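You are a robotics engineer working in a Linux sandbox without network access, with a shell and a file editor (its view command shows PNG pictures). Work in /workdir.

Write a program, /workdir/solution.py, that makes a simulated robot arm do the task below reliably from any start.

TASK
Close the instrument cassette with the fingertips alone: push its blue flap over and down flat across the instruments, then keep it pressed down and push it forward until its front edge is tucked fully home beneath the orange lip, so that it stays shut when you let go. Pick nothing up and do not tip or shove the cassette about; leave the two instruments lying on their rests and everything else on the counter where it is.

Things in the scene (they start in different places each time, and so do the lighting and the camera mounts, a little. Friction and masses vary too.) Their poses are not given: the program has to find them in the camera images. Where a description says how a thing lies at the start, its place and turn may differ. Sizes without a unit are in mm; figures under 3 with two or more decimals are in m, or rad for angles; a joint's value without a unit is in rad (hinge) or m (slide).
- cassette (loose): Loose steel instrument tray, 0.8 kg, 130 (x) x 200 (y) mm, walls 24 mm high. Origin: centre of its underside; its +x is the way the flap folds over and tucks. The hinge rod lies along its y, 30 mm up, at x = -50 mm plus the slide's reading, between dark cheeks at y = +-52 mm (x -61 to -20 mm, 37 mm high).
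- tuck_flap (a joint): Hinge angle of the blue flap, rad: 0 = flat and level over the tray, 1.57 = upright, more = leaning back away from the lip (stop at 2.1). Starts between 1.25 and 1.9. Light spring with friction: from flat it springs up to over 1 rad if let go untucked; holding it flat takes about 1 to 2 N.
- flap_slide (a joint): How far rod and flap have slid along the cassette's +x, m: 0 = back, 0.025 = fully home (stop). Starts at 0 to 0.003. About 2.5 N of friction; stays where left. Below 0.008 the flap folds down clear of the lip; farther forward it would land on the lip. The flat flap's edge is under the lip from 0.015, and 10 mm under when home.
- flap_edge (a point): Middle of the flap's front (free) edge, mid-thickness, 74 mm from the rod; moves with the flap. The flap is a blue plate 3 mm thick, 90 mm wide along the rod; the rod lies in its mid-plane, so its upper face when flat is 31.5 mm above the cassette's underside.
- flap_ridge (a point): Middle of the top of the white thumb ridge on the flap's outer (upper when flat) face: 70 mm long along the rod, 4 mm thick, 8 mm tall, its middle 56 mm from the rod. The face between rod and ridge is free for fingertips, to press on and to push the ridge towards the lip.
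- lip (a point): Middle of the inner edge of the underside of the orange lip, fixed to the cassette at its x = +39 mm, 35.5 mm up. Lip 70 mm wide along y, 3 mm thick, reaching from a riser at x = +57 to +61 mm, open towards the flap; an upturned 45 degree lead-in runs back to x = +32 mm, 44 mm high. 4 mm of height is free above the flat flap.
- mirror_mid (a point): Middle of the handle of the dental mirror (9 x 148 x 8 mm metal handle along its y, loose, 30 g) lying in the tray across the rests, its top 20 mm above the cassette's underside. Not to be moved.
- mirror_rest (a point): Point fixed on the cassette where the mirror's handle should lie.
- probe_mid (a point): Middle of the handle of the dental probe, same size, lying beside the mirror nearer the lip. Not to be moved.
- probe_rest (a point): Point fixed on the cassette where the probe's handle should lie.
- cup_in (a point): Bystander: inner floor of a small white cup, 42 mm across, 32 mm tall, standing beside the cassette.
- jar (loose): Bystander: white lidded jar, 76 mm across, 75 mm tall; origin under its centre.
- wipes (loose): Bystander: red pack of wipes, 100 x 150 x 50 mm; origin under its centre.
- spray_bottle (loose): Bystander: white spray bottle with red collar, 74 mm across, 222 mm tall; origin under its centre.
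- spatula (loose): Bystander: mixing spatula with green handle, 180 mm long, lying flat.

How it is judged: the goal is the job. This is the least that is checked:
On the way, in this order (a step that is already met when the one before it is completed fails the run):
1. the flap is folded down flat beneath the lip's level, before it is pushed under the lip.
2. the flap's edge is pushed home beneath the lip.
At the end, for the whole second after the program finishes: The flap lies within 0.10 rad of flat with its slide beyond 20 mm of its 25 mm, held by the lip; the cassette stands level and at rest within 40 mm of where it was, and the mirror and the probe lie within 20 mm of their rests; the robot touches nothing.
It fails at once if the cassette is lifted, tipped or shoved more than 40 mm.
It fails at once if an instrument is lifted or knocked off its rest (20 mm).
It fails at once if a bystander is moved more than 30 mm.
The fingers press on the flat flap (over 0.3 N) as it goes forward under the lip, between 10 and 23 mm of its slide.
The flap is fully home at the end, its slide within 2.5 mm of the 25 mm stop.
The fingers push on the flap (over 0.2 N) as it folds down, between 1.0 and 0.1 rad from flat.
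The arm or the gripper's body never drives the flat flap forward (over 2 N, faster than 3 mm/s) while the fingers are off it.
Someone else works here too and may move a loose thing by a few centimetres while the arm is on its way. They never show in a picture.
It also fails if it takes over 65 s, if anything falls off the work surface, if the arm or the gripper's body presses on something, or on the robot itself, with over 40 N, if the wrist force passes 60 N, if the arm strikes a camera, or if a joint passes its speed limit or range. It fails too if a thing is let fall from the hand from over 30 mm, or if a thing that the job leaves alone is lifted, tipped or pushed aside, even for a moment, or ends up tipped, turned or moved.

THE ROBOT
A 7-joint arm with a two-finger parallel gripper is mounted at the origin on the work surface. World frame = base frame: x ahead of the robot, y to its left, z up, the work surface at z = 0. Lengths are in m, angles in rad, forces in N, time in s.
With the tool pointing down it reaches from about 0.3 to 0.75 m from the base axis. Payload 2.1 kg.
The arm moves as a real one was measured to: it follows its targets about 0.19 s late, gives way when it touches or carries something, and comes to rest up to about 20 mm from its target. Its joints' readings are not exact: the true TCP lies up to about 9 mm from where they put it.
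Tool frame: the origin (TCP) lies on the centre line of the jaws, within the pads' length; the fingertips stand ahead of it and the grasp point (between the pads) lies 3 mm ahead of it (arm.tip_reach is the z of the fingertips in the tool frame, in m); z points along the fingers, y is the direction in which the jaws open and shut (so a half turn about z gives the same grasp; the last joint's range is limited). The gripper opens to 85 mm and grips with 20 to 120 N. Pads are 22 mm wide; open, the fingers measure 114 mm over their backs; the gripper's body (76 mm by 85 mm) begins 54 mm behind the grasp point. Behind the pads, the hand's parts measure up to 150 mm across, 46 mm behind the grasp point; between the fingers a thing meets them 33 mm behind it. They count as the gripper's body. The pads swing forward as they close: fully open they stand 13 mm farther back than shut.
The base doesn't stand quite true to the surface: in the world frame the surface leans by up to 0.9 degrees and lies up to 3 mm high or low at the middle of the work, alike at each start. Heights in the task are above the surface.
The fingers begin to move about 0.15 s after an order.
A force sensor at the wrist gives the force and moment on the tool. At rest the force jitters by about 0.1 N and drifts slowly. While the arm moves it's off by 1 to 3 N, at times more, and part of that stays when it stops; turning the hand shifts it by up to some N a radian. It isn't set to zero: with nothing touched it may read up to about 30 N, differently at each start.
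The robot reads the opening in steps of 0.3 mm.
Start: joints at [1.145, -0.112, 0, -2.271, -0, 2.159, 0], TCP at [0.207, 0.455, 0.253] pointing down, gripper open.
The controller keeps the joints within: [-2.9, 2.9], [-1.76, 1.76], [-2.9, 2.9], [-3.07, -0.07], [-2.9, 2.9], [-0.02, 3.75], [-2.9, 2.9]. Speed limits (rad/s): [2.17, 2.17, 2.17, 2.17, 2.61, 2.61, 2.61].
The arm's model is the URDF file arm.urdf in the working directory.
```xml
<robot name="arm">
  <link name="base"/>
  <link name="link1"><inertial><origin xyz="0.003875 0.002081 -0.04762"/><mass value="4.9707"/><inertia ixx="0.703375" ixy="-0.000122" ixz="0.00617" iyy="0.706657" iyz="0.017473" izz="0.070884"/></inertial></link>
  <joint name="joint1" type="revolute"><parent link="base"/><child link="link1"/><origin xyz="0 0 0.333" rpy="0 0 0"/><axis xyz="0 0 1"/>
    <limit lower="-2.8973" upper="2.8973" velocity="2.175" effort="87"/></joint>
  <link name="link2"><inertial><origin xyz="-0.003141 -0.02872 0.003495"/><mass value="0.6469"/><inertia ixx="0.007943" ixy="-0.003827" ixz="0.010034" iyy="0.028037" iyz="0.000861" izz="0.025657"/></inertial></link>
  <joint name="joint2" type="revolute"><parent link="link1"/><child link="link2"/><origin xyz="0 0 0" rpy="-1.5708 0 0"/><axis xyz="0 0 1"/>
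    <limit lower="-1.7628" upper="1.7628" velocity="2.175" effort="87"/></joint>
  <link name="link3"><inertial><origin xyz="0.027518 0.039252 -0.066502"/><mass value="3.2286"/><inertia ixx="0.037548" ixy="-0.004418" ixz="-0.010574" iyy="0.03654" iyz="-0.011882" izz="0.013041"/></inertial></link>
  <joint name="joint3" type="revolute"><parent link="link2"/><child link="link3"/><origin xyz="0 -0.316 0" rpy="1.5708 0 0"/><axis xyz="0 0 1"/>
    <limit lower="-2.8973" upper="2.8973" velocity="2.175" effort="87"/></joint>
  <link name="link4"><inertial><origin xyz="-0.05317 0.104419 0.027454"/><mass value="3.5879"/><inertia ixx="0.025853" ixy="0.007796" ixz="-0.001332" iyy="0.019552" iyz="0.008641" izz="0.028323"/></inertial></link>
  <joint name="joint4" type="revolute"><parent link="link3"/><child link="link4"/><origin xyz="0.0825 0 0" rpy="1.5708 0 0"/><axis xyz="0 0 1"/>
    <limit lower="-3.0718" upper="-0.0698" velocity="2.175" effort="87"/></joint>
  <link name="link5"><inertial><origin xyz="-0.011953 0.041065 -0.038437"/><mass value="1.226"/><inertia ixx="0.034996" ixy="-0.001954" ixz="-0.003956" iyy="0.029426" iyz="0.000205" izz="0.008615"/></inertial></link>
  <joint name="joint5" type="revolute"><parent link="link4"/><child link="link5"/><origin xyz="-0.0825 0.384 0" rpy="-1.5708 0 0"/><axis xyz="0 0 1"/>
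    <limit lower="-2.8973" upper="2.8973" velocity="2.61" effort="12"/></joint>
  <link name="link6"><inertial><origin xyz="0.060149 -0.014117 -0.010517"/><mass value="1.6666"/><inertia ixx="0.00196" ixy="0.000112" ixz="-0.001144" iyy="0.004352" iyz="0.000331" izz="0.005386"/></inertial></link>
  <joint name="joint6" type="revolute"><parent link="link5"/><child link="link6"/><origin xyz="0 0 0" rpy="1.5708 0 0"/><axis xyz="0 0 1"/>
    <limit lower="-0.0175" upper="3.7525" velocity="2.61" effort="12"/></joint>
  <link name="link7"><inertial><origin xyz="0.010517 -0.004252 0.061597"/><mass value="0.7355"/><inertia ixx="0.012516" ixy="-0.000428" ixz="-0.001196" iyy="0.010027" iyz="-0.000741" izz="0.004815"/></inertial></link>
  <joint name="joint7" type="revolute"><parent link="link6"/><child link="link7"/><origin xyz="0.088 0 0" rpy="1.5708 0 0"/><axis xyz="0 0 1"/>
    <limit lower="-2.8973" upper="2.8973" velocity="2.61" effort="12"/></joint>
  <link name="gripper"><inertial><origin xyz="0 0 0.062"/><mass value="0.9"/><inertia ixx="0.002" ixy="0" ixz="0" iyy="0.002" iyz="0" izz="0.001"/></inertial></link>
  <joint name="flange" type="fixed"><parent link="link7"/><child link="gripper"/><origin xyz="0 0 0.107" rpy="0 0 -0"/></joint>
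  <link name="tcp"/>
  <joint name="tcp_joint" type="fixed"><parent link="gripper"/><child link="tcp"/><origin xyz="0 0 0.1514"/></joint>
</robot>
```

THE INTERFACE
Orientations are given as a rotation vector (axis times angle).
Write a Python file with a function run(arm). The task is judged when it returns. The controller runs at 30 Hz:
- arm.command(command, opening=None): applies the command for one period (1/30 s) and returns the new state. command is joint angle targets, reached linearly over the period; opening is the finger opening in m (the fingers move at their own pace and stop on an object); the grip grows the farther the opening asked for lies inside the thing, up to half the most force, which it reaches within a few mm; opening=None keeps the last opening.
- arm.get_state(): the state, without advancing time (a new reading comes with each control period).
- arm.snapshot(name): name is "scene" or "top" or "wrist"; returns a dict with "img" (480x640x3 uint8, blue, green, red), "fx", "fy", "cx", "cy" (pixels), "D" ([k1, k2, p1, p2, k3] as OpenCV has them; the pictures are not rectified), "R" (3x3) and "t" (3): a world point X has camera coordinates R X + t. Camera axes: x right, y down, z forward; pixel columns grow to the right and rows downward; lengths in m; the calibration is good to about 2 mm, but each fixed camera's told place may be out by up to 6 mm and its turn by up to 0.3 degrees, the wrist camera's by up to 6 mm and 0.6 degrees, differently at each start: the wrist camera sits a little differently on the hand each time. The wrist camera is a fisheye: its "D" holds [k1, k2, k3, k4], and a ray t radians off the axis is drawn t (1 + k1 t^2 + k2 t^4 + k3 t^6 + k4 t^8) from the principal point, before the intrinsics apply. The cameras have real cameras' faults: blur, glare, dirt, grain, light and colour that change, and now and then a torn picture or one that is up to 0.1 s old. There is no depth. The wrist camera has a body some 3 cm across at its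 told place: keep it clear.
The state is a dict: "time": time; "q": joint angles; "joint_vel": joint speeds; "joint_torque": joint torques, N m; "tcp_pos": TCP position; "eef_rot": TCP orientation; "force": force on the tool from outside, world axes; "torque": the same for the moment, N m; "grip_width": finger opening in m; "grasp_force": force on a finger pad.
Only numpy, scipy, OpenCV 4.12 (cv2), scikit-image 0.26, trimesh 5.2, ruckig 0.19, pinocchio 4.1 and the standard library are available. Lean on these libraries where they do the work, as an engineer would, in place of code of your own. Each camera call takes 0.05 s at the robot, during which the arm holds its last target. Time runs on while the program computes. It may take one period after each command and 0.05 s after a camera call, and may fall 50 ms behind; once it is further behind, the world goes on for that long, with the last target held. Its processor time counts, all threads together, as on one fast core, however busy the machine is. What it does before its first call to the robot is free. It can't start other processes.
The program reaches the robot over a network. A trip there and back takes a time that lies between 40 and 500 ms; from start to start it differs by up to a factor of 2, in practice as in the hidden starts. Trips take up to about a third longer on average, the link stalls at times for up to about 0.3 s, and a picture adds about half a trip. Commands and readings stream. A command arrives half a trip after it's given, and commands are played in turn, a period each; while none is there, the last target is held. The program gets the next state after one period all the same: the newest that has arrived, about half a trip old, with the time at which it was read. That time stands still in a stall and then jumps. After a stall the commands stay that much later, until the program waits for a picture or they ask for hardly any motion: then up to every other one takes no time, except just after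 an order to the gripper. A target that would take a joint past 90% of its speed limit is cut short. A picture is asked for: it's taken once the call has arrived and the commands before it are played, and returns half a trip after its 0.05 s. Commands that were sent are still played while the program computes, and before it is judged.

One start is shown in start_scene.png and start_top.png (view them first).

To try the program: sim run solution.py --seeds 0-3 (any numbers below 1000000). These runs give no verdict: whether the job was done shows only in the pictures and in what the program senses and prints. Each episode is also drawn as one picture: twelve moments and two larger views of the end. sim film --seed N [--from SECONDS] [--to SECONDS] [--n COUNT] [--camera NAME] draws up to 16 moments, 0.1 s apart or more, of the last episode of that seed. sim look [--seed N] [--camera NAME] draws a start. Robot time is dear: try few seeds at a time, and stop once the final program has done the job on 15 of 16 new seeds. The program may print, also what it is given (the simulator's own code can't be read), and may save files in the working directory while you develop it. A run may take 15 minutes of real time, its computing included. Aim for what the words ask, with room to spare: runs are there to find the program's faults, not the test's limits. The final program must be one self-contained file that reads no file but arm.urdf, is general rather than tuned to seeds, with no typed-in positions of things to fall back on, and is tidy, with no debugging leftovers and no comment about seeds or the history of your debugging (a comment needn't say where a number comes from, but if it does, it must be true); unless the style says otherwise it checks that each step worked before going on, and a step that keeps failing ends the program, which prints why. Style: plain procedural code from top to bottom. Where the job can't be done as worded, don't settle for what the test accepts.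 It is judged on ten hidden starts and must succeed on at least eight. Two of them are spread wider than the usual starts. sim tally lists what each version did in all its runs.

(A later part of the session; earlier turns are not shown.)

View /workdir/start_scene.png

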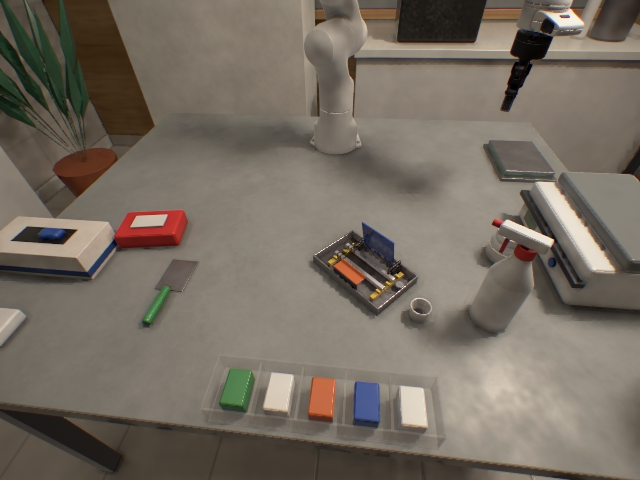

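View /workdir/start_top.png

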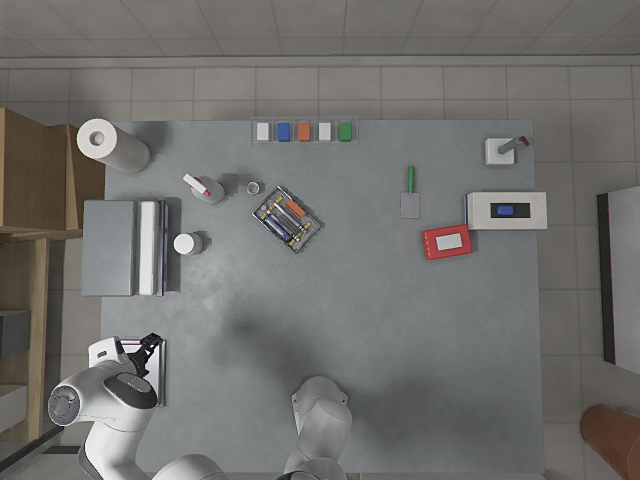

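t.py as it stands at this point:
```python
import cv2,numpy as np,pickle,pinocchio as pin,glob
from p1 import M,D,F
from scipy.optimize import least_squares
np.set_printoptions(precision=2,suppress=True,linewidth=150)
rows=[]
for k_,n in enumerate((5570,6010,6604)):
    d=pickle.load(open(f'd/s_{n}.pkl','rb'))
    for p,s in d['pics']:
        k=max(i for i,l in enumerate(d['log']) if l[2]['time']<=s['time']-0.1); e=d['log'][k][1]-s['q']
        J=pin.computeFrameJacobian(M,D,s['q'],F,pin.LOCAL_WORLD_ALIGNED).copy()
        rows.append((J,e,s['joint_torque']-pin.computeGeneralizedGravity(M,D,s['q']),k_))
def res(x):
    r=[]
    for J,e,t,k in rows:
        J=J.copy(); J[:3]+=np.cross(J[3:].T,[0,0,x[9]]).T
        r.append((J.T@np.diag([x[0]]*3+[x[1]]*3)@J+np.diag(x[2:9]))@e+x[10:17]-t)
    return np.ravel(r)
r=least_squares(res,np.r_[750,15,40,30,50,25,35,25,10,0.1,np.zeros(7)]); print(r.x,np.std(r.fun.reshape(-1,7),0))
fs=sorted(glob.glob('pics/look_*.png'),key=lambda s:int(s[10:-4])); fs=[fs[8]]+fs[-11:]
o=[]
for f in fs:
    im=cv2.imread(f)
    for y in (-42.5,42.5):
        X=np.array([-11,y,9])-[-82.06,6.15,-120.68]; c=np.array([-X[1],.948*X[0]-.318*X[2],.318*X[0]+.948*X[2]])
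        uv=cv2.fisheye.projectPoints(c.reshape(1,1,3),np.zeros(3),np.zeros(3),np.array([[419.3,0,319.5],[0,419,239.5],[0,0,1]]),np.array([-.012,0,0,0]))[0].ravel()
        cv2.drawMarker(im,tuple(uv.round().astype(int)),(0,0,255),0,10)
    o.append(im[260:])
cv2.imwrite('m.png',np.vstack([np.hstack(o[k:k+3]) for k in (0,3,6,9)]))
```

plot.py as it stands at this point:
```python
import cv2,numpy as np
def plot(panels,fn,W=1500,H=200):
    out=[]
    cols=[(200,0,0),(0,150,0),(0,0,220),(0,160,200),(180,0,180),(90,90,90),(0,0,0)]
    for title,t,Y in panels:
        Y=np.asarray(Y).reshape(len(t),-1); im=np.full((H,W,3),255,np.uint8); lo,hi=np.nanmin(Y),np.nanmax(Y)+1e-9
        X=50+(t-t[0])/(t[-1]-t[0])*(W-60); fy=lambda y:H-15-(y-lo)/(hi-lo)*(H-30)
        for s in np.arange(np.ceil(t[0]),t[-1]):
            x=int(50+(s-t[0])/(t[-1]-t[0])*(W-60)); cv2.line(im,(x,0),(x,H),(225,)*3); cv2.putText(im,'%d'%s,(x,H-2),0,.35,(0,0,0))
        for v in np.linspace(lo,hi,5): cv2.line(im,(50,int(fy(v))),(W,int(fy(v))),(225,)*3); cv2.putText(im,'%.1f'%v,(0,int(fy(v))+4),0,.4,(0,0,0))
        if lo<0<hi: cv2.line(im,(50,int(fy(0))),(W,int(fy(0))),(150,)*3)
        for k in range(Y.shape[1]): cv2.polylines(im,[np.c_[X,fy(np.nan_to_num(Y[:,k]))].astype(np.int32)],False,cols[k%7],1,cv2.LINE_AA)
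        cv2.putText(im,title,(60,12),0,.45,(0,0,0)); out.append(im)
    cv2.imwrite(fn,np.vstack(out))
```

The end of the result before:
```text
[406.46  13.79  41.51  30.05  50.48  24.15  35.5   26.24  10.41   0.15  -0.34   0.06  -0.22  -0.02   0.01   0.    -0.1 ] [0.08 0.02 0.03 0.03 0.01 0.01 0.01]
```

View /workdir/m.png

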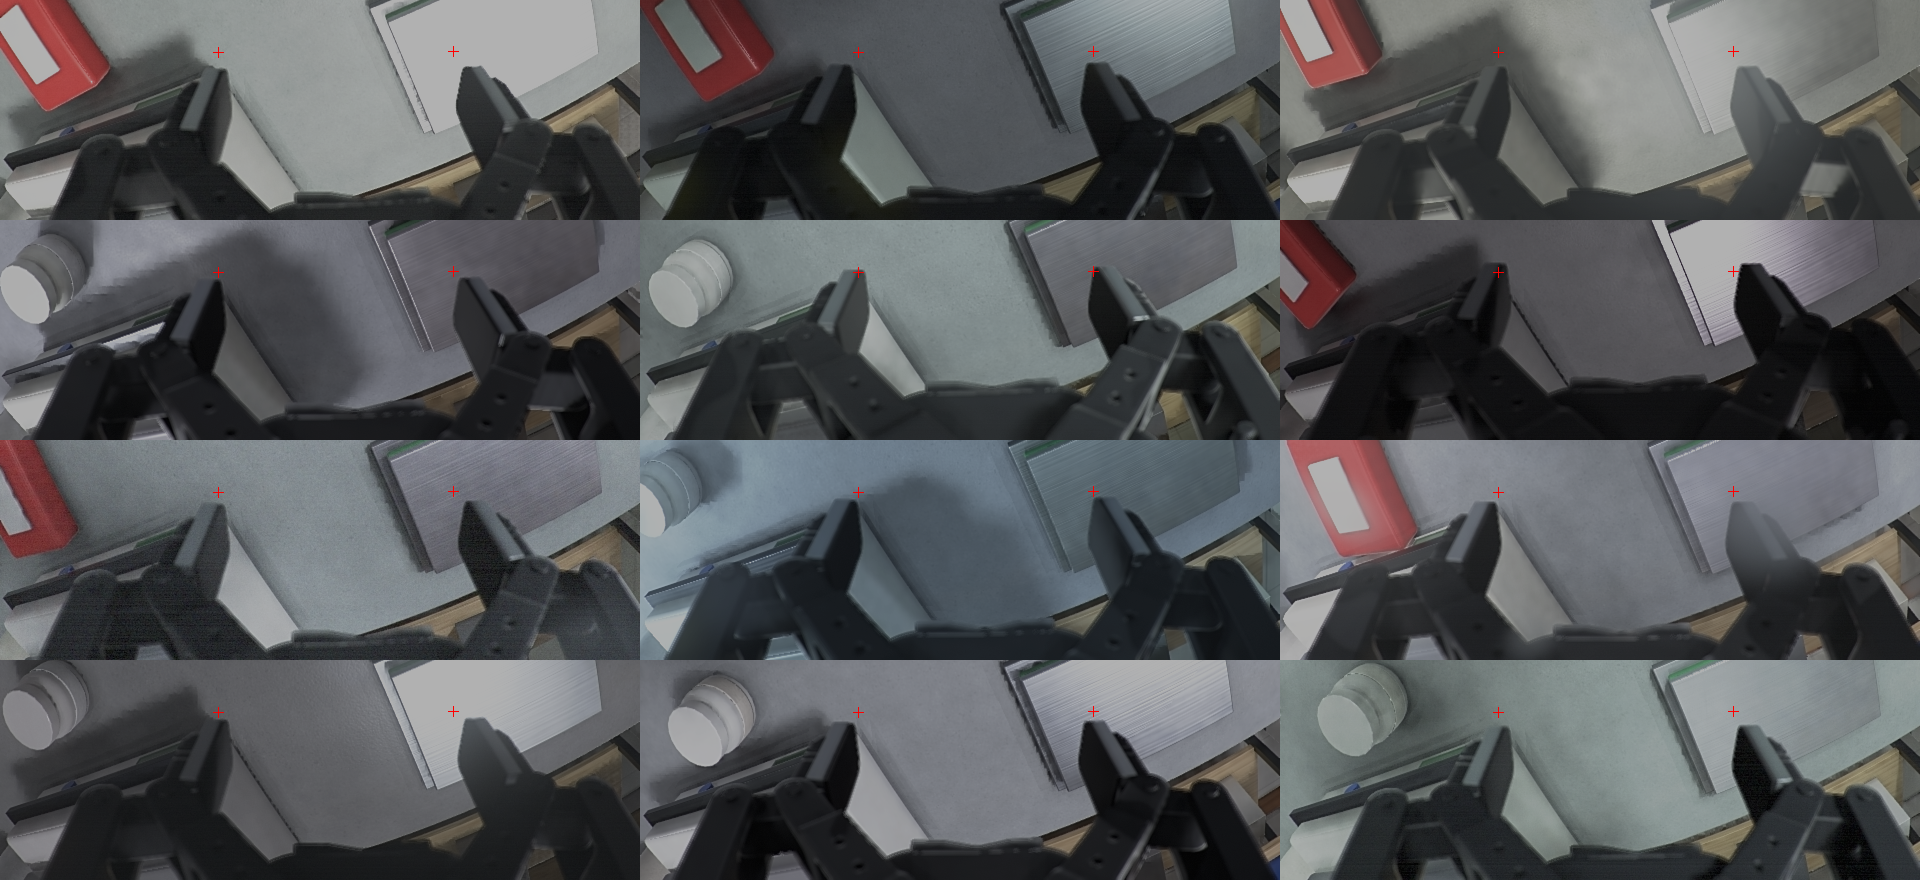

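```bash
cd /workdir; cat > t.py <<'E'
import cv2,numpy as np,pickle
from scipy.optimize import least_squares
from scipy.spatial.transform import Rotation as Ro
np.set_printoptions(precision=1,suppress=True,linewidth=150)
def pr(p,X):
    K=np.array([[p['fx'],0,p['cx']],[0,p['fy'],p['cy']],[0,0,1]])
    return cv2.fisheye.projectPoints(X.reshape(-1,1,3),np.zeros(3),np.zeros(3),K,p['D'])[0].reshape(-1,2)
def back(p,R,t,uv,z):
    K=np.array([[p['fx'],0,p['cx']],[0,p['fy'],p['cy']],[0,0,1]])
    n=cv2.fisheye.undistortPoints(uv.reshape(-1,1,2),K,p['D']).reshape(-1,2); d=np.c_[n,np.ones(len(n))]@R; c=-R.T@t
    return c+d*((z-c[2])/d[:,2])[:,None]
# hand-picked rim corners, lip corners, rest corners in the zoomed picture
P={6010:([(36,780),(699,765),(73,1186),(683,1176)],[(251,1100),(498,1097),(260,1192),(495,1187)],[(136,809),(168,807),(567,796),(600,797),(158,1119),(189,1119),(563,1109),(592,1109)],[(225,828),(295,825),(332,823),(404,821),(440,822),(512,822)],700),
6604:([(-2,1497),(668,1467),(30,1893),(647,1888)],[(206,1810),(455,1807),(213,1900),(453,1898)],[(96,1514),(126,1512),(532,1501),(564,1501),(117,1826),(148,1826),(527,1820),(557,1820)],[(180,1535),(252,1533),(288,1531),(360,1530),(398,1530),(470,1529)],1400)}
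for n,(rim,lip,rest,kn,off) in P.items():
    p=pickle.load(open(f'd/s_{n}.pkl','rb'))['pics'][1][0]
    c=lambda a:(np.array(a,float)-[0,off]+.5)/2-.5+[140,30]
    X=np.array([[-65,-100,24],[-65,100,24],[65,-100,24],[65,100,24],[61,-35,38.5],[61,35,38.5]],float)
    uv=np.r_[c(rim),c(lip)[2:]]
    r=least_squares(lambda x:(pr(p,Ro.from_rotvec(x[:3]).apply(X)+x[3:])-uv).ravel(),np.r_[Ro.from_matrix([[0,1,0],[.95,0,.3],[.3,0,-.95]]).as_rotvec(),0,-50,250])
    R=Ro.from_rotvec(r.x[:3]).as_matrix();t=r.x[3:]; print(r.fun,-R.T@t, (-p['R'].T@p['t'])[2]*1000)
    print(back(p,R,t,c(lip),44)[:2],back(p,R,t,c(rest),12),back(p,R,t,c(kn),30))
E
python t.py
```

```text
[ 0.1  0.7  0.6  0.3 -0.5  0.3  0.1 -0.4 -0.5 -0.6  0.2 -0.3] [-30.5   1.1 267.9] 269.94614169719415
[[ 31.5 -34.7  44. ]
 [ 32.   34.3  44. ]] [[-54.  -71.6  12. ]
 [-53.7 -61.4  12. ]
 [-54.2  60.5  12. ]
 [-54.3  71.   12. ]
 [ 46.  -71.2  12. ]
 [ 46.2 -60.7  12. ]
 [ 45.3  60.5  12. ]
 [ 45.5  70.3  12. ]] [[-44.7 -40.6  30. ]
 [-44.5 -20.7  30. ]
 [-44.6 -10.3  30. ]
 [-44.7   9.8  30. ]
 [-44.3  19.8  30. ]
 [-44.5  40.2  30. ]]
[-0.7 -2.3 -1.5  0.6  2.   0.5  1.1  0.2  0.1  0.4 -1.   0.5] [-30.9  17.2 264.8] 269.5409198443443
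[[ 31.5 -33.7  44. ]
 [ 31.6  35.3  44. ]] [[-55.4 -71.3  12. ]
 [-55.1 -61.5  12. ]
 [-54.2  61.7  12. ]
 [-54.5  71.6  12. ]
 [ 45.5 -71.7  12. ]
 [ 45.6 -61.   12. ]
 [ 45.3  61.1  12. ]
 [ 45.4  70.8  12. ]] [[-45.3 -40.   30. ]
 [-44.6 -19.4  30. ]
 [-44.6  -9.3  30. ]
 [-44.2  10.6  30. ]
 [-44.   21.1  30. ]
 [-44.2  41.   30. ]]
```

```bash
cd /workdir; cat > solution.py <<'E'
"""Close the instrument cassette: fold its flap flat and slide it home under the lip."""
import cv2
import numpy as np
import pinocchio as pin
from scipy.ndimage import map_coordinates
from scipy.optimize import least_squares

MM = 1e-3
DT = 1 / 30

# Cassette frame, m.
ROD_X, ROD_Z = -50 * MM, 30 * MM
FLAP_TOP = 31.5 * MM
RIDGE_BACK = 54 * MM
SLIDE_HOME = 25 * MM
PAD_HALF = 11 * MM
LOOK_AT = np.array([55, 0, 135]) * MM

# Outlines as (from, to, outward direction), ends in mm.
CASSETTE_EDGES = [((32, -31, 44), (32, 31, 44), (-1, 0, 0)),
                  ((61, -31, 38.5), (61, 31, 38.5), (1, 0, 0))]
FINGER_EDGES = []
for side in (-1, 1):
    CASSETTE_EDGES += [((43, 35 * side, 38.5), (58, 35 * side, 38.5), (0, side, 0)),
                       ((-52, 71 * side, 12), (-43, 71 * side, 12), (0, side, 0)),
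                       ((35, 71 * side, 12), (44, 71 * side, 12), (0, side, 0)),
                       ((-54, 64 * side, 12), (-54, 69 * side, 12), (-1, 0, 0)),
                       ((46, 63 * side, 12), (46, 69 * side, 12), (1, 0, 0))]
    FINGER_EDGES += [((-11, 43.7 * side, 9), (-11, 48 * side, 9), (0, 0, 1)),
                     ((-8, 42.7 * side, 9), (8, 42.7 * side, 9), (0, -side, 0)),
                     ((11, 42.7 * side, 6), (11, 42.7 * side, -10), (0, -side, 0))]

FLANGE_STIFFNESS = np.diag([400., 400, 400, 14, 14, 14])
JOINT_STIFFNESS = np.diag([40., 30, 50, 25, 35, 25, 10])
JOINT_FRICTION = np.array([0.65, 0.8, 0.7, 0.9, 0.65, 0.75, 0.4])
JOINT_BIAS = np.array([0, -1.5, 0, 0.5, 0, 0.1, 0.1])

MODEL = pin.buildModelFromUrdf("arm.urdf")
DATA = MODEL.createData()
TCP = MODEL.getFrameId("tcp")
FLANGE = MODEL.getFrameId("gripper")


class StepFailed(Exception):
    pass


def turn(yaw):
    return pin.exp3(np.array([0, 0, yaw], float))


def to_world(pose, points):
    return np.asarray(points) @ turn(pose[3]).T + pose[:3]


def to_cassette(pose, points):
    return (np.asarray(points) - pose[:3]) @ turn(pose[3])


def take_picture(arm, name, mount=np.zeros(3)):
    pic = dict(arm.snapshot(name))
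    pic["fisheye"] = name == "wrist"
    pic["K"] = np.array([[pic["fx"], 0, pic["cx"]], [0, pic["fy"], pic["cy"]], [0, 0, 1]])
    pic["t"] = pic["t"] + mount
    img = cv2.GaussianBlur(pic["img"].astype(np.float32), (0, 0), 0.8)
    balance = np.median(img[::8, ::8].reshape(-1, 3), axis=0)
    img *= balance.mean() / balance
    pic["warm"] = img[..., 2] - img[..., 0]
    pic["grey"] = img.mean(axis=2)
    return pic


def project(pic, points):
    lens = cv2.fisheye if pic["fisheye"] else cv2
    seen = (points @ pic["R"].T + pic["t"]).reshape(-1, 1, 3)
    return lens.projectPoints(seen, np.zeros(3), np.zeros(3), pic["K"], pic["D"])[0].reshape(-1, 2)


def on_plane(pic, pixels, height):
    lens = cv2.fisheye if pic["fisheye"] else cv2
    flat = lens.undistortPoints(pixels.astype(float).reshape(-1, 1, 2), pic["K"], pic["D"])
    rays = np.c_[flat.reshape(-1, 2), np.ones(len(pixels))] @ pic["R"]
    eye = -pic["R"].T @ pic["t"]
    return eye + rays * ((height - eye[2]) / rays[:, 2:])


def sample(channel, pixels):
    return map_coordinates(channel, [pixels[..., 1], pixels[..., 0]], order=1, mode="nearest")


def spot_cassette(pic):
    count, labels, stats, _ = cv2.connectedComponentsWithStats((pic["warm"] > 30).astype(np.uint8))
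    rests = np.array([(x, y, 12) for y in (-66, 66) for x in (-48, -38, 30, 40)]) * MM
    floor = np.array([(x, y, 12) for y in (-88, 88) for x in (-48, -38, 30, 40)]) * MM
    best, best_score = None, 12
    for label in np.flatnonzero((stats[:, 4] > 50) & (stats[:, 4] < 15000)):
        x, y, w, h = stats[label, :4]
        blob = (labels[y:y + h, x:x + w] == label).astype(np.uint8)
        outline = cv2.findContours(blob, cv2.RETR_EXTERNAL, cv2.CHAIN_APPROX_NONE)[0][0][:, 0]
        outline = on_plane(pic, outline + (x, y), 40 * MM)[:, :2]
        centre, size, angle = cv2.minAreaRect((outline / MM).astype(np.float32))
        if not (55 < max(size) < 88 and 18 < min(size) < 45):
            continue
        across = np.radians(angle) + (np.pi / 2 if size[0] > size[1] else 0)
        for yaw in across + np.array([[0], [np.pi]]) + np.linspace(-0.12, 0.12, 7):
            for a in yaw:
                origin = np.r_[centre, 0] * MM - turn(a)[:, 0] * 46.5 * MM
                pose = np.r_[origin, np.angle(np.exp(1j * a))]
                warmth = sample(pic["warm"], project(pic, to_world(pose, np.r_[rests, floor])))
                score = np.sort(warmth[:8] - warmth[8:])[1:5].mean()
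                if score > best_score:
                    best, best_score = pose, score
    return best


def fit_edges(pic, channel, edges, place, guess, reaches, least_step):
    points, outward = [], []
    for start, end, direction in edges:
        n = int(np.clip(np.linalg.norm(np.subtract(end, start)) / 1.5, 4, 12))
        points += list(np.linspace(start, end, n) * MM)
        outward += [np.multiply(direction, MM)] * n
    points, outward = np.array(points), np.array(outward)
    along = np.concatenate([[np.subtract(e, s) / np.linalg.norm(np.subtract(e, s)) * MM] * int(np.clip(np.linalg.norm(np.subtract(e, s)) / 1.5, 4, 12)) for s, e, _ in edges])
    params = np.array(guess, float)
    for reach in reaches:
        pixels = project(pic, place(params, points))
        normals = (project(pic, place(params, points + along)) - pixels)[:, ::-1] * (1, -1)
        normals *= np.sign(np.sum(normals * (project(pic, place(params, points + outward)) - pixels), axis=1))[:, None]
        normals /= np.linalg.norm(normals, axis=1, keepdims=True)
        steps = np.arange(-reach, reach + 0.1, 0.25)
        probes = pixels[:, None] + steps[:, None] * normals[:, None]
        drop = sample(channel, probes - normals[:, None]) - sample(channel, probes + normals[:, None])
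        found = probes[np.arange(len(points)), drop.argmax(axis=1)]
        clear = drop.max(axis=1) > least_step
        fit = least_squares(lambda p: clear * np.sum((project(pic, place(p, points)) - found) * normals, axis=1),
                            params, loss="cauchy", f_scale=reach / 4, x_scale=MM, max_nfev=12)
        params = fit.x
    return params, np.mean(clear & (np.abs(fit.fun) < 1.5))


def measure_cassette(pic):
    pose = spot_cassette(pic)
    if pose is None:
        return None
    pose, share = fit_edges(pic, pic["warm"], CASSETTE_EDGES, to_world, pose, (10, 5, 3), 6)
    print("cassette", np.round(pose * 1000, 1), share)
    return pose if share > 0.7 else None


def measure_mount(pic, state):
    hand = pin.exp3(np.asarray(state["eef_rot"]))

    def place(shift, points):
        return points @ hand.T + state["tcp_pos"] + shift @ pic["R"]

    dark = -np.log(pic["grey"] + 10)
    tries = [fit_edges(pic, dark, FINGER_EDGES, place, guess, (14, 7, 3), 0.04)
             for guess in ((0, 0, 0), (0, 4 * MM, 0))]
    shift, share = max(tries, key=lambda t: t[1])
    print("mount", np.round(shift * 1000, 1), share)
    return shift if share > 0.7 else None


def joints_for(q, tcp, yaw):
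    rotation = turn(yaw) @ np.diag([1., -1, -1])
    for _ in range(3):
        J = pin.computeFrameJacobian(MODEL, DATA, q, TCP, pin.LOCAL_WORLD_ALIGNED)
        pin.framesForwardKinematics(MODEL, DATA, q)
        now = DATA.oMf[TCP]
        miss = np.r_[tcp - now.translation, pin.log3(rotation @ now.rotation.T)]
        q = q + J.T @ np.linalg.solve(J @ J.T + 1e-5 * np.eye(6), miss)
    return q


def step(arm, hand):
    q = joints_for(hand["q"], hand["tip"] + hand["trim"] + (0, 0, arm.tip_reach), hand["yaw"])
    hand["drag"] = np.clip(hand["drag"] + (q - hand["q"]) / 0.002, -1, 1)
    hand["q"] = q
    J = pin.computeFrameJacobian(MODEL, DATA, q, FLANGE, pin.LOCAL_WORLD_ALIGNED)
    stiffness = J.T @ FLANGE_STIFFNESS @ J + JOINT_STIFFNESS
    J = pin.computeFrameJacobian(MODEL, DATA, q, TCP, pin.LOCAL_WORLD_ALIGNED)
    torque = JOINT_BIAS + JOINT_FRICTION * hand["drag"] + J[:3].T @ hand["push"]
    return arm.command(q + np.linalg.solve(stiffness, torque), hand["opening"])


def tip_of(arm, state):
    return state["tcp_pos"] + pin.exp3(np.asarray(state["eef_rot"]))[:, 2] * arm.tip_reach


def ease(seconds):
    u = np.linspace(0, 1, max(2, round(seconds / DT)) + 1)[1:]
    return u ** 3 * (10 - 15 * u + 6 * u * u)


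def move(arm, hand, tip, yaw, seconds):
    tip0, yaw0 = hand["tip"], hand["yaw"]
    for u in ease(seconds):
        hand["tip"], hand["yaw"] = tip0 + u * (tip - tip0), yaw0 + u * (yaw - yaw0)
        step(arm, hand)


def hold(arm, hand, seconds):
    return [step(arm, hand) for _ in range(round(seconds / DT))]


def run(arm):
    state = arm.get_state()
    x_axis = pin.exp3(np.asarray(state["eef_rot"]))[:, 0]
    hand = dict(q=np.array(state["q"]), tip=tip_of(arm, state), yaw=np.arctan2(x_axis[1], x_axis[0]),
                trim=np.zeros(3), push=np.zeros(3), drag=np.zeros(7), opening=0.085)
    pose = spot_cassette(take_picture(arm, "top"))
    print(pose)
    look = to_world(pose, LOOK_AT)
    move(arm, hand, np.r_[look[:2] * 0.75, 0.30], pose[3], 2.5)
    move(arm, hand, look, pose[3], 2.0)
    hold(arm, hand, 0.8)
    for _ in range(2):
        pic = take_picture(arm, "wrist")
        mount = measure_mount(pic, arm.get_state())
        pic["t"] = pic["t"] + mount
        pose = measure_cassette(pic)
    take_picture(arm, "scene")
    hand["opening"] = 0.0
    def rep(n):
        s = hold(arm, hand, 0.8)[-1]
        print(n, s["time"], np.round(to_cassette(pose, hand["tip"]) / MM, 1), np.round(to_cassette(pose, tip_of(arm, s)) / MM, 1), np.round((s["force"] - zero) @ turn(pose[3]), 1))
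    zero = 0
    move(arm, hand, to_world(pose, np.array([-105, 0, 135]) * MM), pose[3], 1.5)
    move(arm, hand, to_world(pose, np.array([-105, 0, 70]) * MM), pose[3], 1.2)
    rep("behind")
    zero = np.mean([s["force"] for s in hold(arm, hand, 0.3)], axis=0)
    take_picture(arm, "scene")
    take_picture(arm, "wrist")
    way = [(-105 + 11, 70), (-40, 70)] + [(-50 + r * np.cos(a), 31.5 + r * np.sin(a)) for r, a in zip(np.linspace(46, 42, 12), np.linspace(0.98, 0, 12))]
    way = np.array([(x - 11, 0, z) for x, z in way]) * MM
    run_length = np.r_[0, np.cumsum(np.linalg.norm(np.diff(way, axis=0), axis=1))]
    for u in ease(5.0):
        hand["tip"] = to_world(pose, [np.interp(u * run_length[-1], run_length, w) for w in way.T])
        step(arm, hand)
    rep("folded")
    for _ in range(75):
        s = step(arm, hand)
        hand["push"][2] -= np.clip(1.0 * (7 - (s["force"] - zero)[2]), -5, 5) * DT
    rep("pressed")
    take_picture(arm, "wrist")
    ahead = turn(pose[3])[:, 0]
    for _ in range(210):
        hand["tip"] = hand["tip"] + ahead * 7 * MM * DT
        s = step(arm, hand)
        hand["push"][2] -= np.clip(0.7 * (7 - (s["force"] - zero)[2]), -5, 5) * DT
        if (s["force"] - zero) @ ahead > 6:
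            break
    rep("slid")
    take_picture(arm, "wrist")
    move(arm, hand, hand["tip"] - ahead * 10 * MM, pose[3], 1.0)
    rep("eased")
    for u in range(20):
        hand["push"] *= 0.8
        step(arm, hand)
    move(arm, hand, hand["tip"] + (0, 0, 0.04), pose[3], 1.5)
    move(arm, hand, to_world(pose, LOOK_AT), pose[3], 1.5)
    rep("look")
    measure_cassette(take_picture(arm, "wrist", mount))
E
cat > wrap.py <<'E'

_run = run
def run(arm):
    import pickle
    class P:
        tip_reach = arm.tip_reach
        log = []; pics = []
        def get_state(s): return arm.get_state()
        def command(s, q, o=None):
            st = arm.command(q, o); s.log.append((dict(H[0], push=H[0]['push'].copy()), st)); return st
        def snapshot(s, n):
            p = arm.snapshot(n); s.pics.append((n, p, arm.get_state())); return p
    H = [None]; st0 = globals()['step']
    def st(a, h):
        H[0] = h; return st0(a, h)
    globals()['step'] = st
    p = P()
    try: _run(p)
    finally:
        fn = 'd/r_%d.pkl' % (abs(p.pics[0][2]['force'][0] // 0.5 * 1e4) + int(p.pics[0][1]['t'][0] * 1e5) % 10000)
        pickle.dump(dict(log=p.log, pics=p.pics), open(fn, 'wb')); print(fn)
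E
cat solution.py wrap.py > dev.py; sim run dev.py --seeds 0-1
```

```text
seed 0: ran (37.97 s, 0.05 s of it while the program computed)
  peaks (forces smoothed over 0.04 s; joint_speed as a share of its limit): {'wrist_N': 8.85, 'joint_speed': 0.33}
  printed:
    [ 0.55755898 -0.0461066   0.         -0.84637317]
    mount [ 3.1  5.5 -0.6] 0.7708333333333334
    cassette [ 560.   -50.7    4.1 -834. ] 0.8214285714285714
    mount [ 3.1  5.4 -0.6] 0.7291666666666666
    cassette [ 560.1  -50.8    4.1 -834.5] 0.8452380952380952
    behind 10.5833 [-105.   -0.   70.] [-106.4   -1.5   69.4] [ -2.2   9.4 -15.7]
    folded 17.6583 [-19.    0.   31.5] [-14.7  -0.3  36.1] [ 1.3 -0.9  2.1]
    pressed 20.9583 [-19.    0.   31.5] [-14.5  -0.6  29.7] [2.1 0.5 6.9]
    slid 29.25 [30.   0.  31.5] [21.7 -0.2 29.5] [-3.2 -0.3  7.1]
    eased 31.5083 [20.   0.  31.5] [21.5 -0.1 29.4] [ 0.4 -0.4  7.7]
    look 35.9833 [ 55.   0. 135.] [ 55.7   0.5 134.2] [-0.1 -0.1 -0.1]
    cassette [ 568.8  -59.2    4.4 -831.1] 0.8452380952380952
    d/r_99134.pkl
seed 1: ran (38.16 s)
  peaks (forces smoothed over 0.04 s; joint_speed as a share of its limit): {'wrist_N': 8.77, 'joint_speed': 0.38}
  printed:
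    [0.66013215 0.1526032  0.         0.48725072]
    mount [-2.6  2.9  0. ] 0.8333333333333334
    cassette [670.2 142.9   4.9 491.6] 1.0
    mount [-2.6  3.1  0. ] 0.8333333333333334
    cassette [670.1 142.8   4.9 491.5] 1.0
    behind 10.7 [-105.    0.   70.] [-106.6    1.5   68.7] [-3.2 -8.4 -3.8]
    folded 17.8 [-19.   -0.   31.5] [-14.8   2.   36.5] [1.  0.3 1.9]
    pressed 21.0917 [-19.   -0.   31.5] [-15.4   2.   30.3] [1.1 0.1 6.9]
    slid 29.4167 [30.   0.  31.5] [24.7  1.2 30.5] [-2.9  0.1  7.2]
    eased 31.7333 [20.   0.  31.5] [24.5  1.2 30.4] [0.7 0.3 7.2]
    look 36.2 [ 55.   0. 135.] [ 55.5   1.5 133.6] [-0.4  0.  -0.1]
    cassette [685.1 150.    4.7 493.7] 1.0
    d/r_27867.pkl
seed 0 drawn, picture: /workdir/pics/film_6_0.png
seed 1 drawn, picture: /workdir/pics/film_6_1.png
2 run
```

```bash
cd /workdir; cat > an.py <<'E'
import sys,pickle,numpy as np,cv2,pinocchio as pin
from plot import plot
pan=[];ims=[]
for fn in sys.argv[1:]:
    d=pickle.load(open(f'd/r_{fn}.pkl','rb')); L=d['log']
    t=np.array([s['time'] for h,s in L]); k=np.argmax([h['tip'][2]<0.09 for h,s in L])+25; L=L[k:]; t=t[k:]
    R=pin.exp3(np.array([0,0,L[0][0]['yaw']]))
    ref=np.array([h['tip'] for h,s in L])@R; tip=np.array([s['tcp_pos']+pin.exp3(s['eef_rot'])[:,2]*.022 for h,s in L])@R
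    f=np.array([s['force'] for h,s in L])@R; f-=f[15:30].mean(0); o=ref[10]*[1,1,0]+[.105,0,0]
    m=(ref[:,2]<.085)
    pan+=[(fn+' x ref,x, zref,z',t[m],1000*np.c_[(ref-o)[:,0],(tip-o)[:,0],ref[:,2],tip[:,2]][m].clip(-.045,.06)),('force xyz',t[m],f[m])]
    w=[p['img'] for n,p,s in d['pics'] if n=='wrist'][-3:]; ims.append(np.hstack(w))
plot(pan,'m.png',H=260); cv2.imwrite('m2.png',np.vstack(ims))
E
python an.py 99134 27867
```

View /workdir/m.png

View /workdir/m2.png

View /workdir/pics/film_6_1.png

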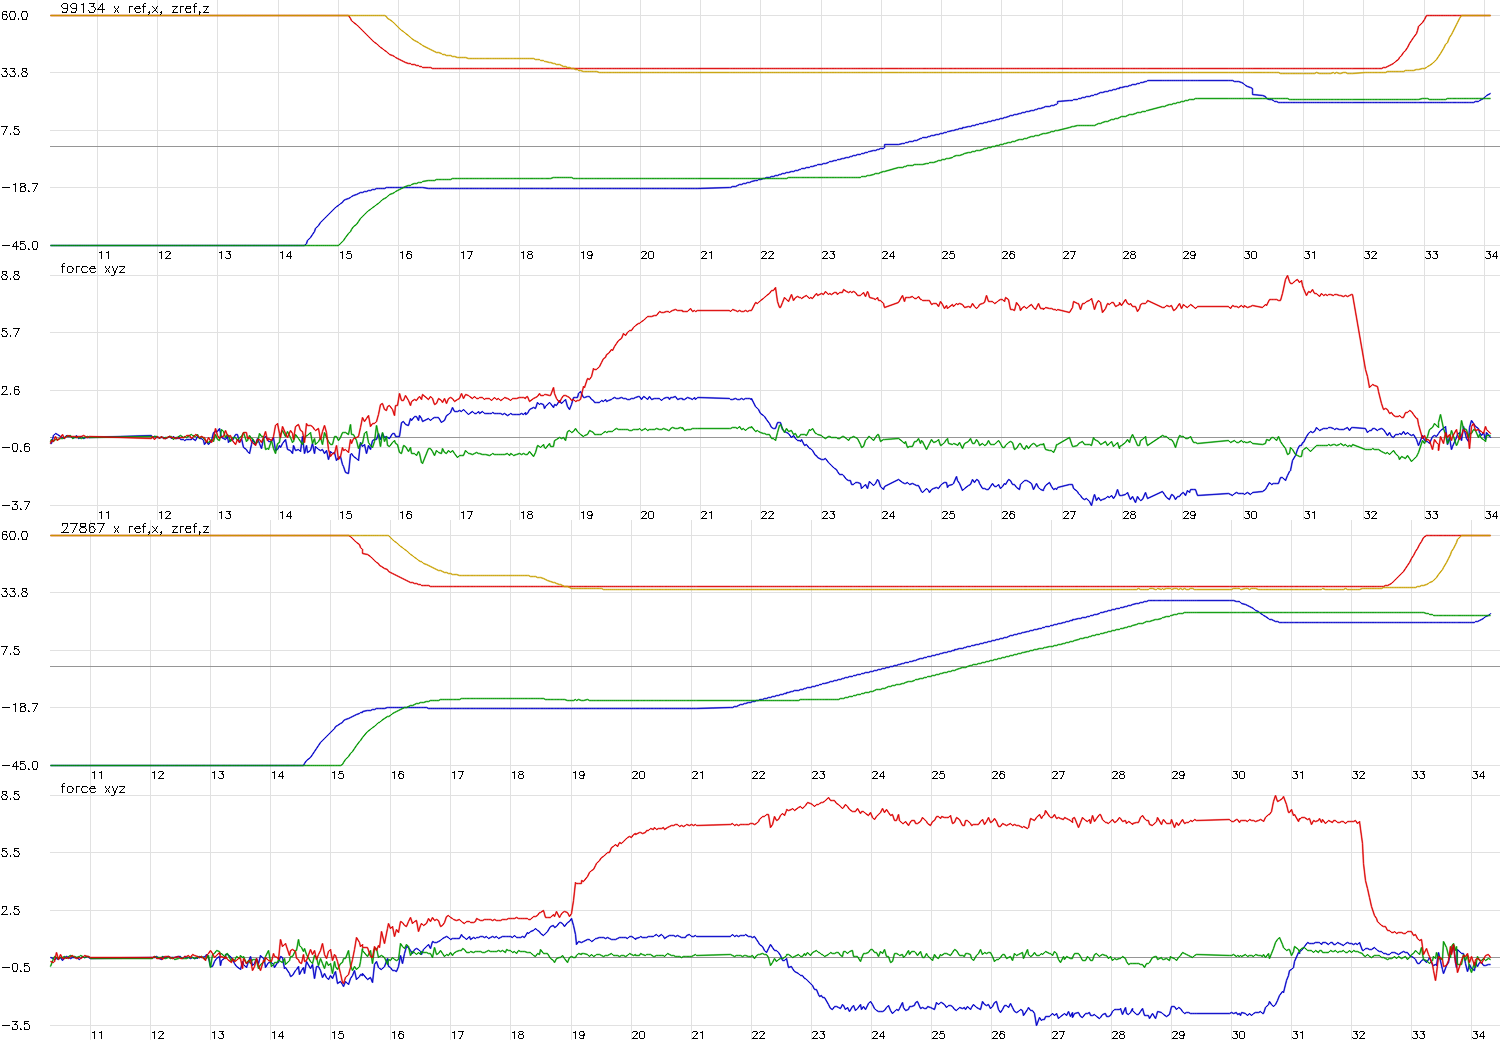

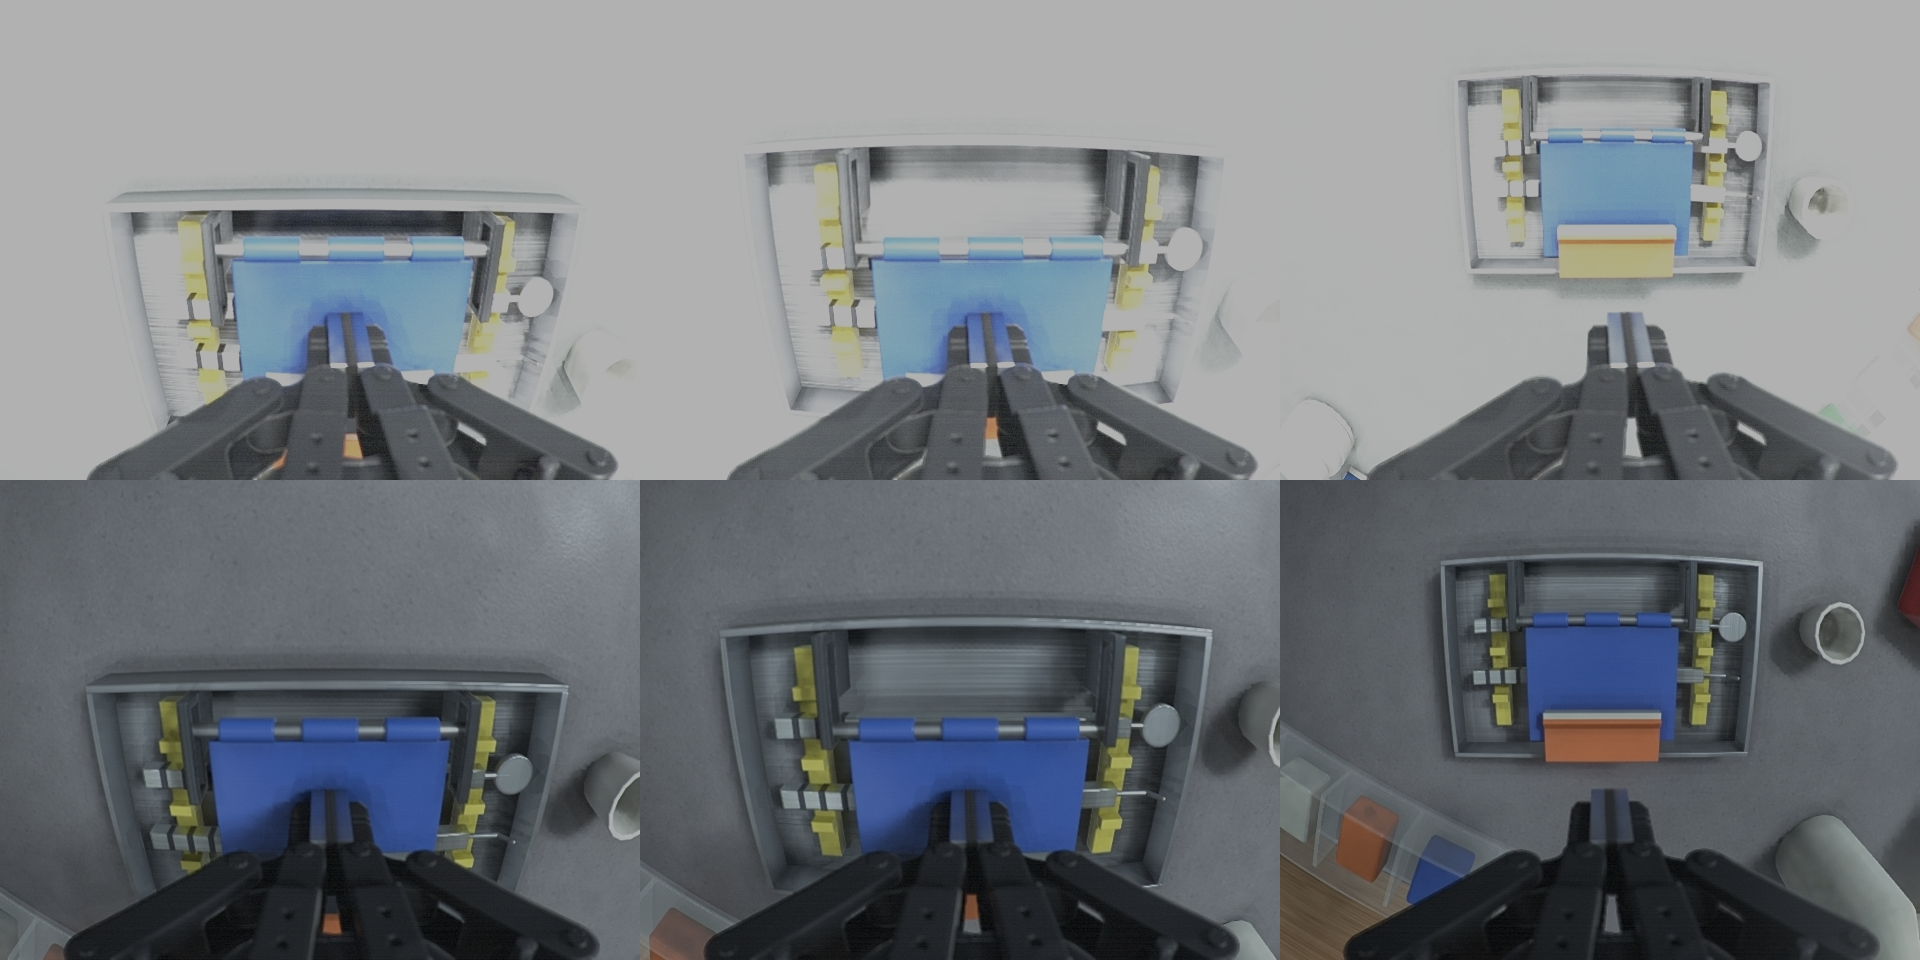

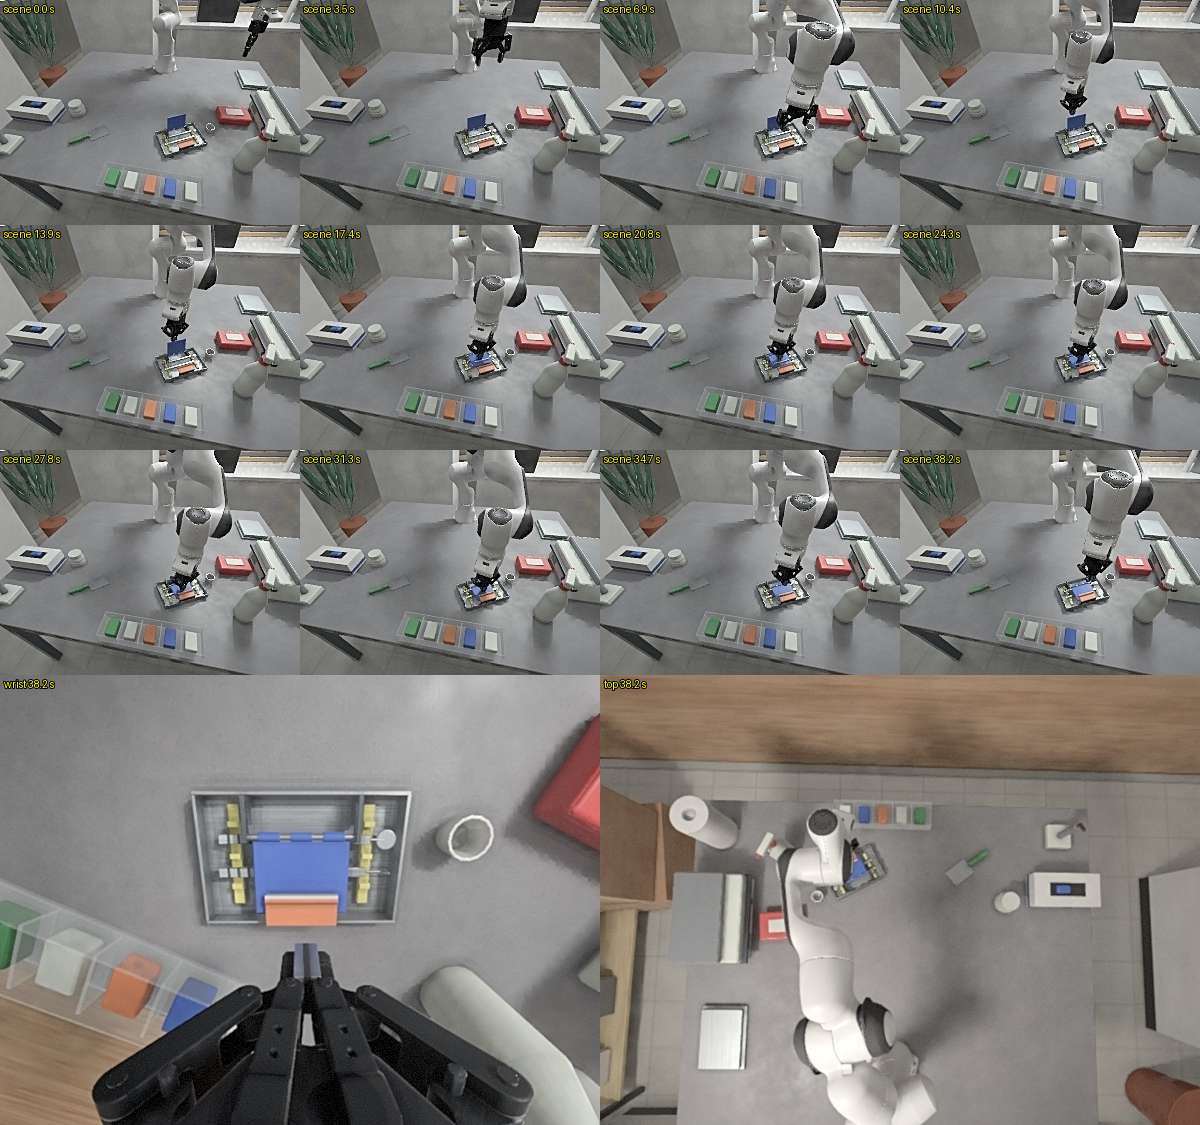

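```bash
cd /workdir; cat > ov.py <<'E'
import sys,pickle,numpy as np,cv2,pinocchio as pin,time
import solution as S
class A:
    def __init__(s,p): s.p=p
    def snapshot(s,n): return s.p
def draw(im,pic,edges,f,k=3):
    for a,b,_ in edges:
        uv=S.project(pic,f(np.linspace(a,b,6)*1e-3))
        for u in uv: cv2.circle(im,tuple(((u+.5)*k-.5).round().astype(int)),1,(0,0,255),-1)
o=[]
for fn in sys.argv[1:]:
    d=pickle.load(open(f'd/r_{fn}.pkl','rb'))
    n,p,s=[x for x in d['pics'] if x[0]=='wrist'][0]
    t=time.process_time()
    pic=S.take_picture(A(p),'wrist'); m=S.measure_mount(pic,s); pic['t']=pic['t']+m; pose=S.measure_cassette(pic); print(time.process_time()-t)
    im=cv2.resize(p['img'],None,fx=3,fy=3,interpolation=cv2.INTER_CUBIC)
    draw(im,pic,S.CASSETTE_EDGES,lambda X:S.to_world(pose,X)); draw(im,pic,S.FINGER_EDGES,lambda X:X@pin.exp3(s['eef_rot']).T+s['tcp_pos'])
    o.append(im[200:1300,520:1520])
    for n,p,s in d['pics']:
        if n=='scene': print('scene',S.spot_cassette(S.take_picture(A(p),'scene')))
cv2.imwrite('m.png',np.hstack(o))
E
python ov.py 99134 27867
```

View /workdir/m.png

```text
mount [ 3.1  5.5 -0.6] 0.7708333333333334
cassette [ 560.   -50.7    4.1 -834. ] 0.8214285714285714
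0.14206074699999993
scene None
scene None
mount [-2.6  2.9  0. ] 0.8333333333333334
cassette [670.2 142.9   4.9 491.6] 1.0
0.11315558999999986
scene None
scene None
```

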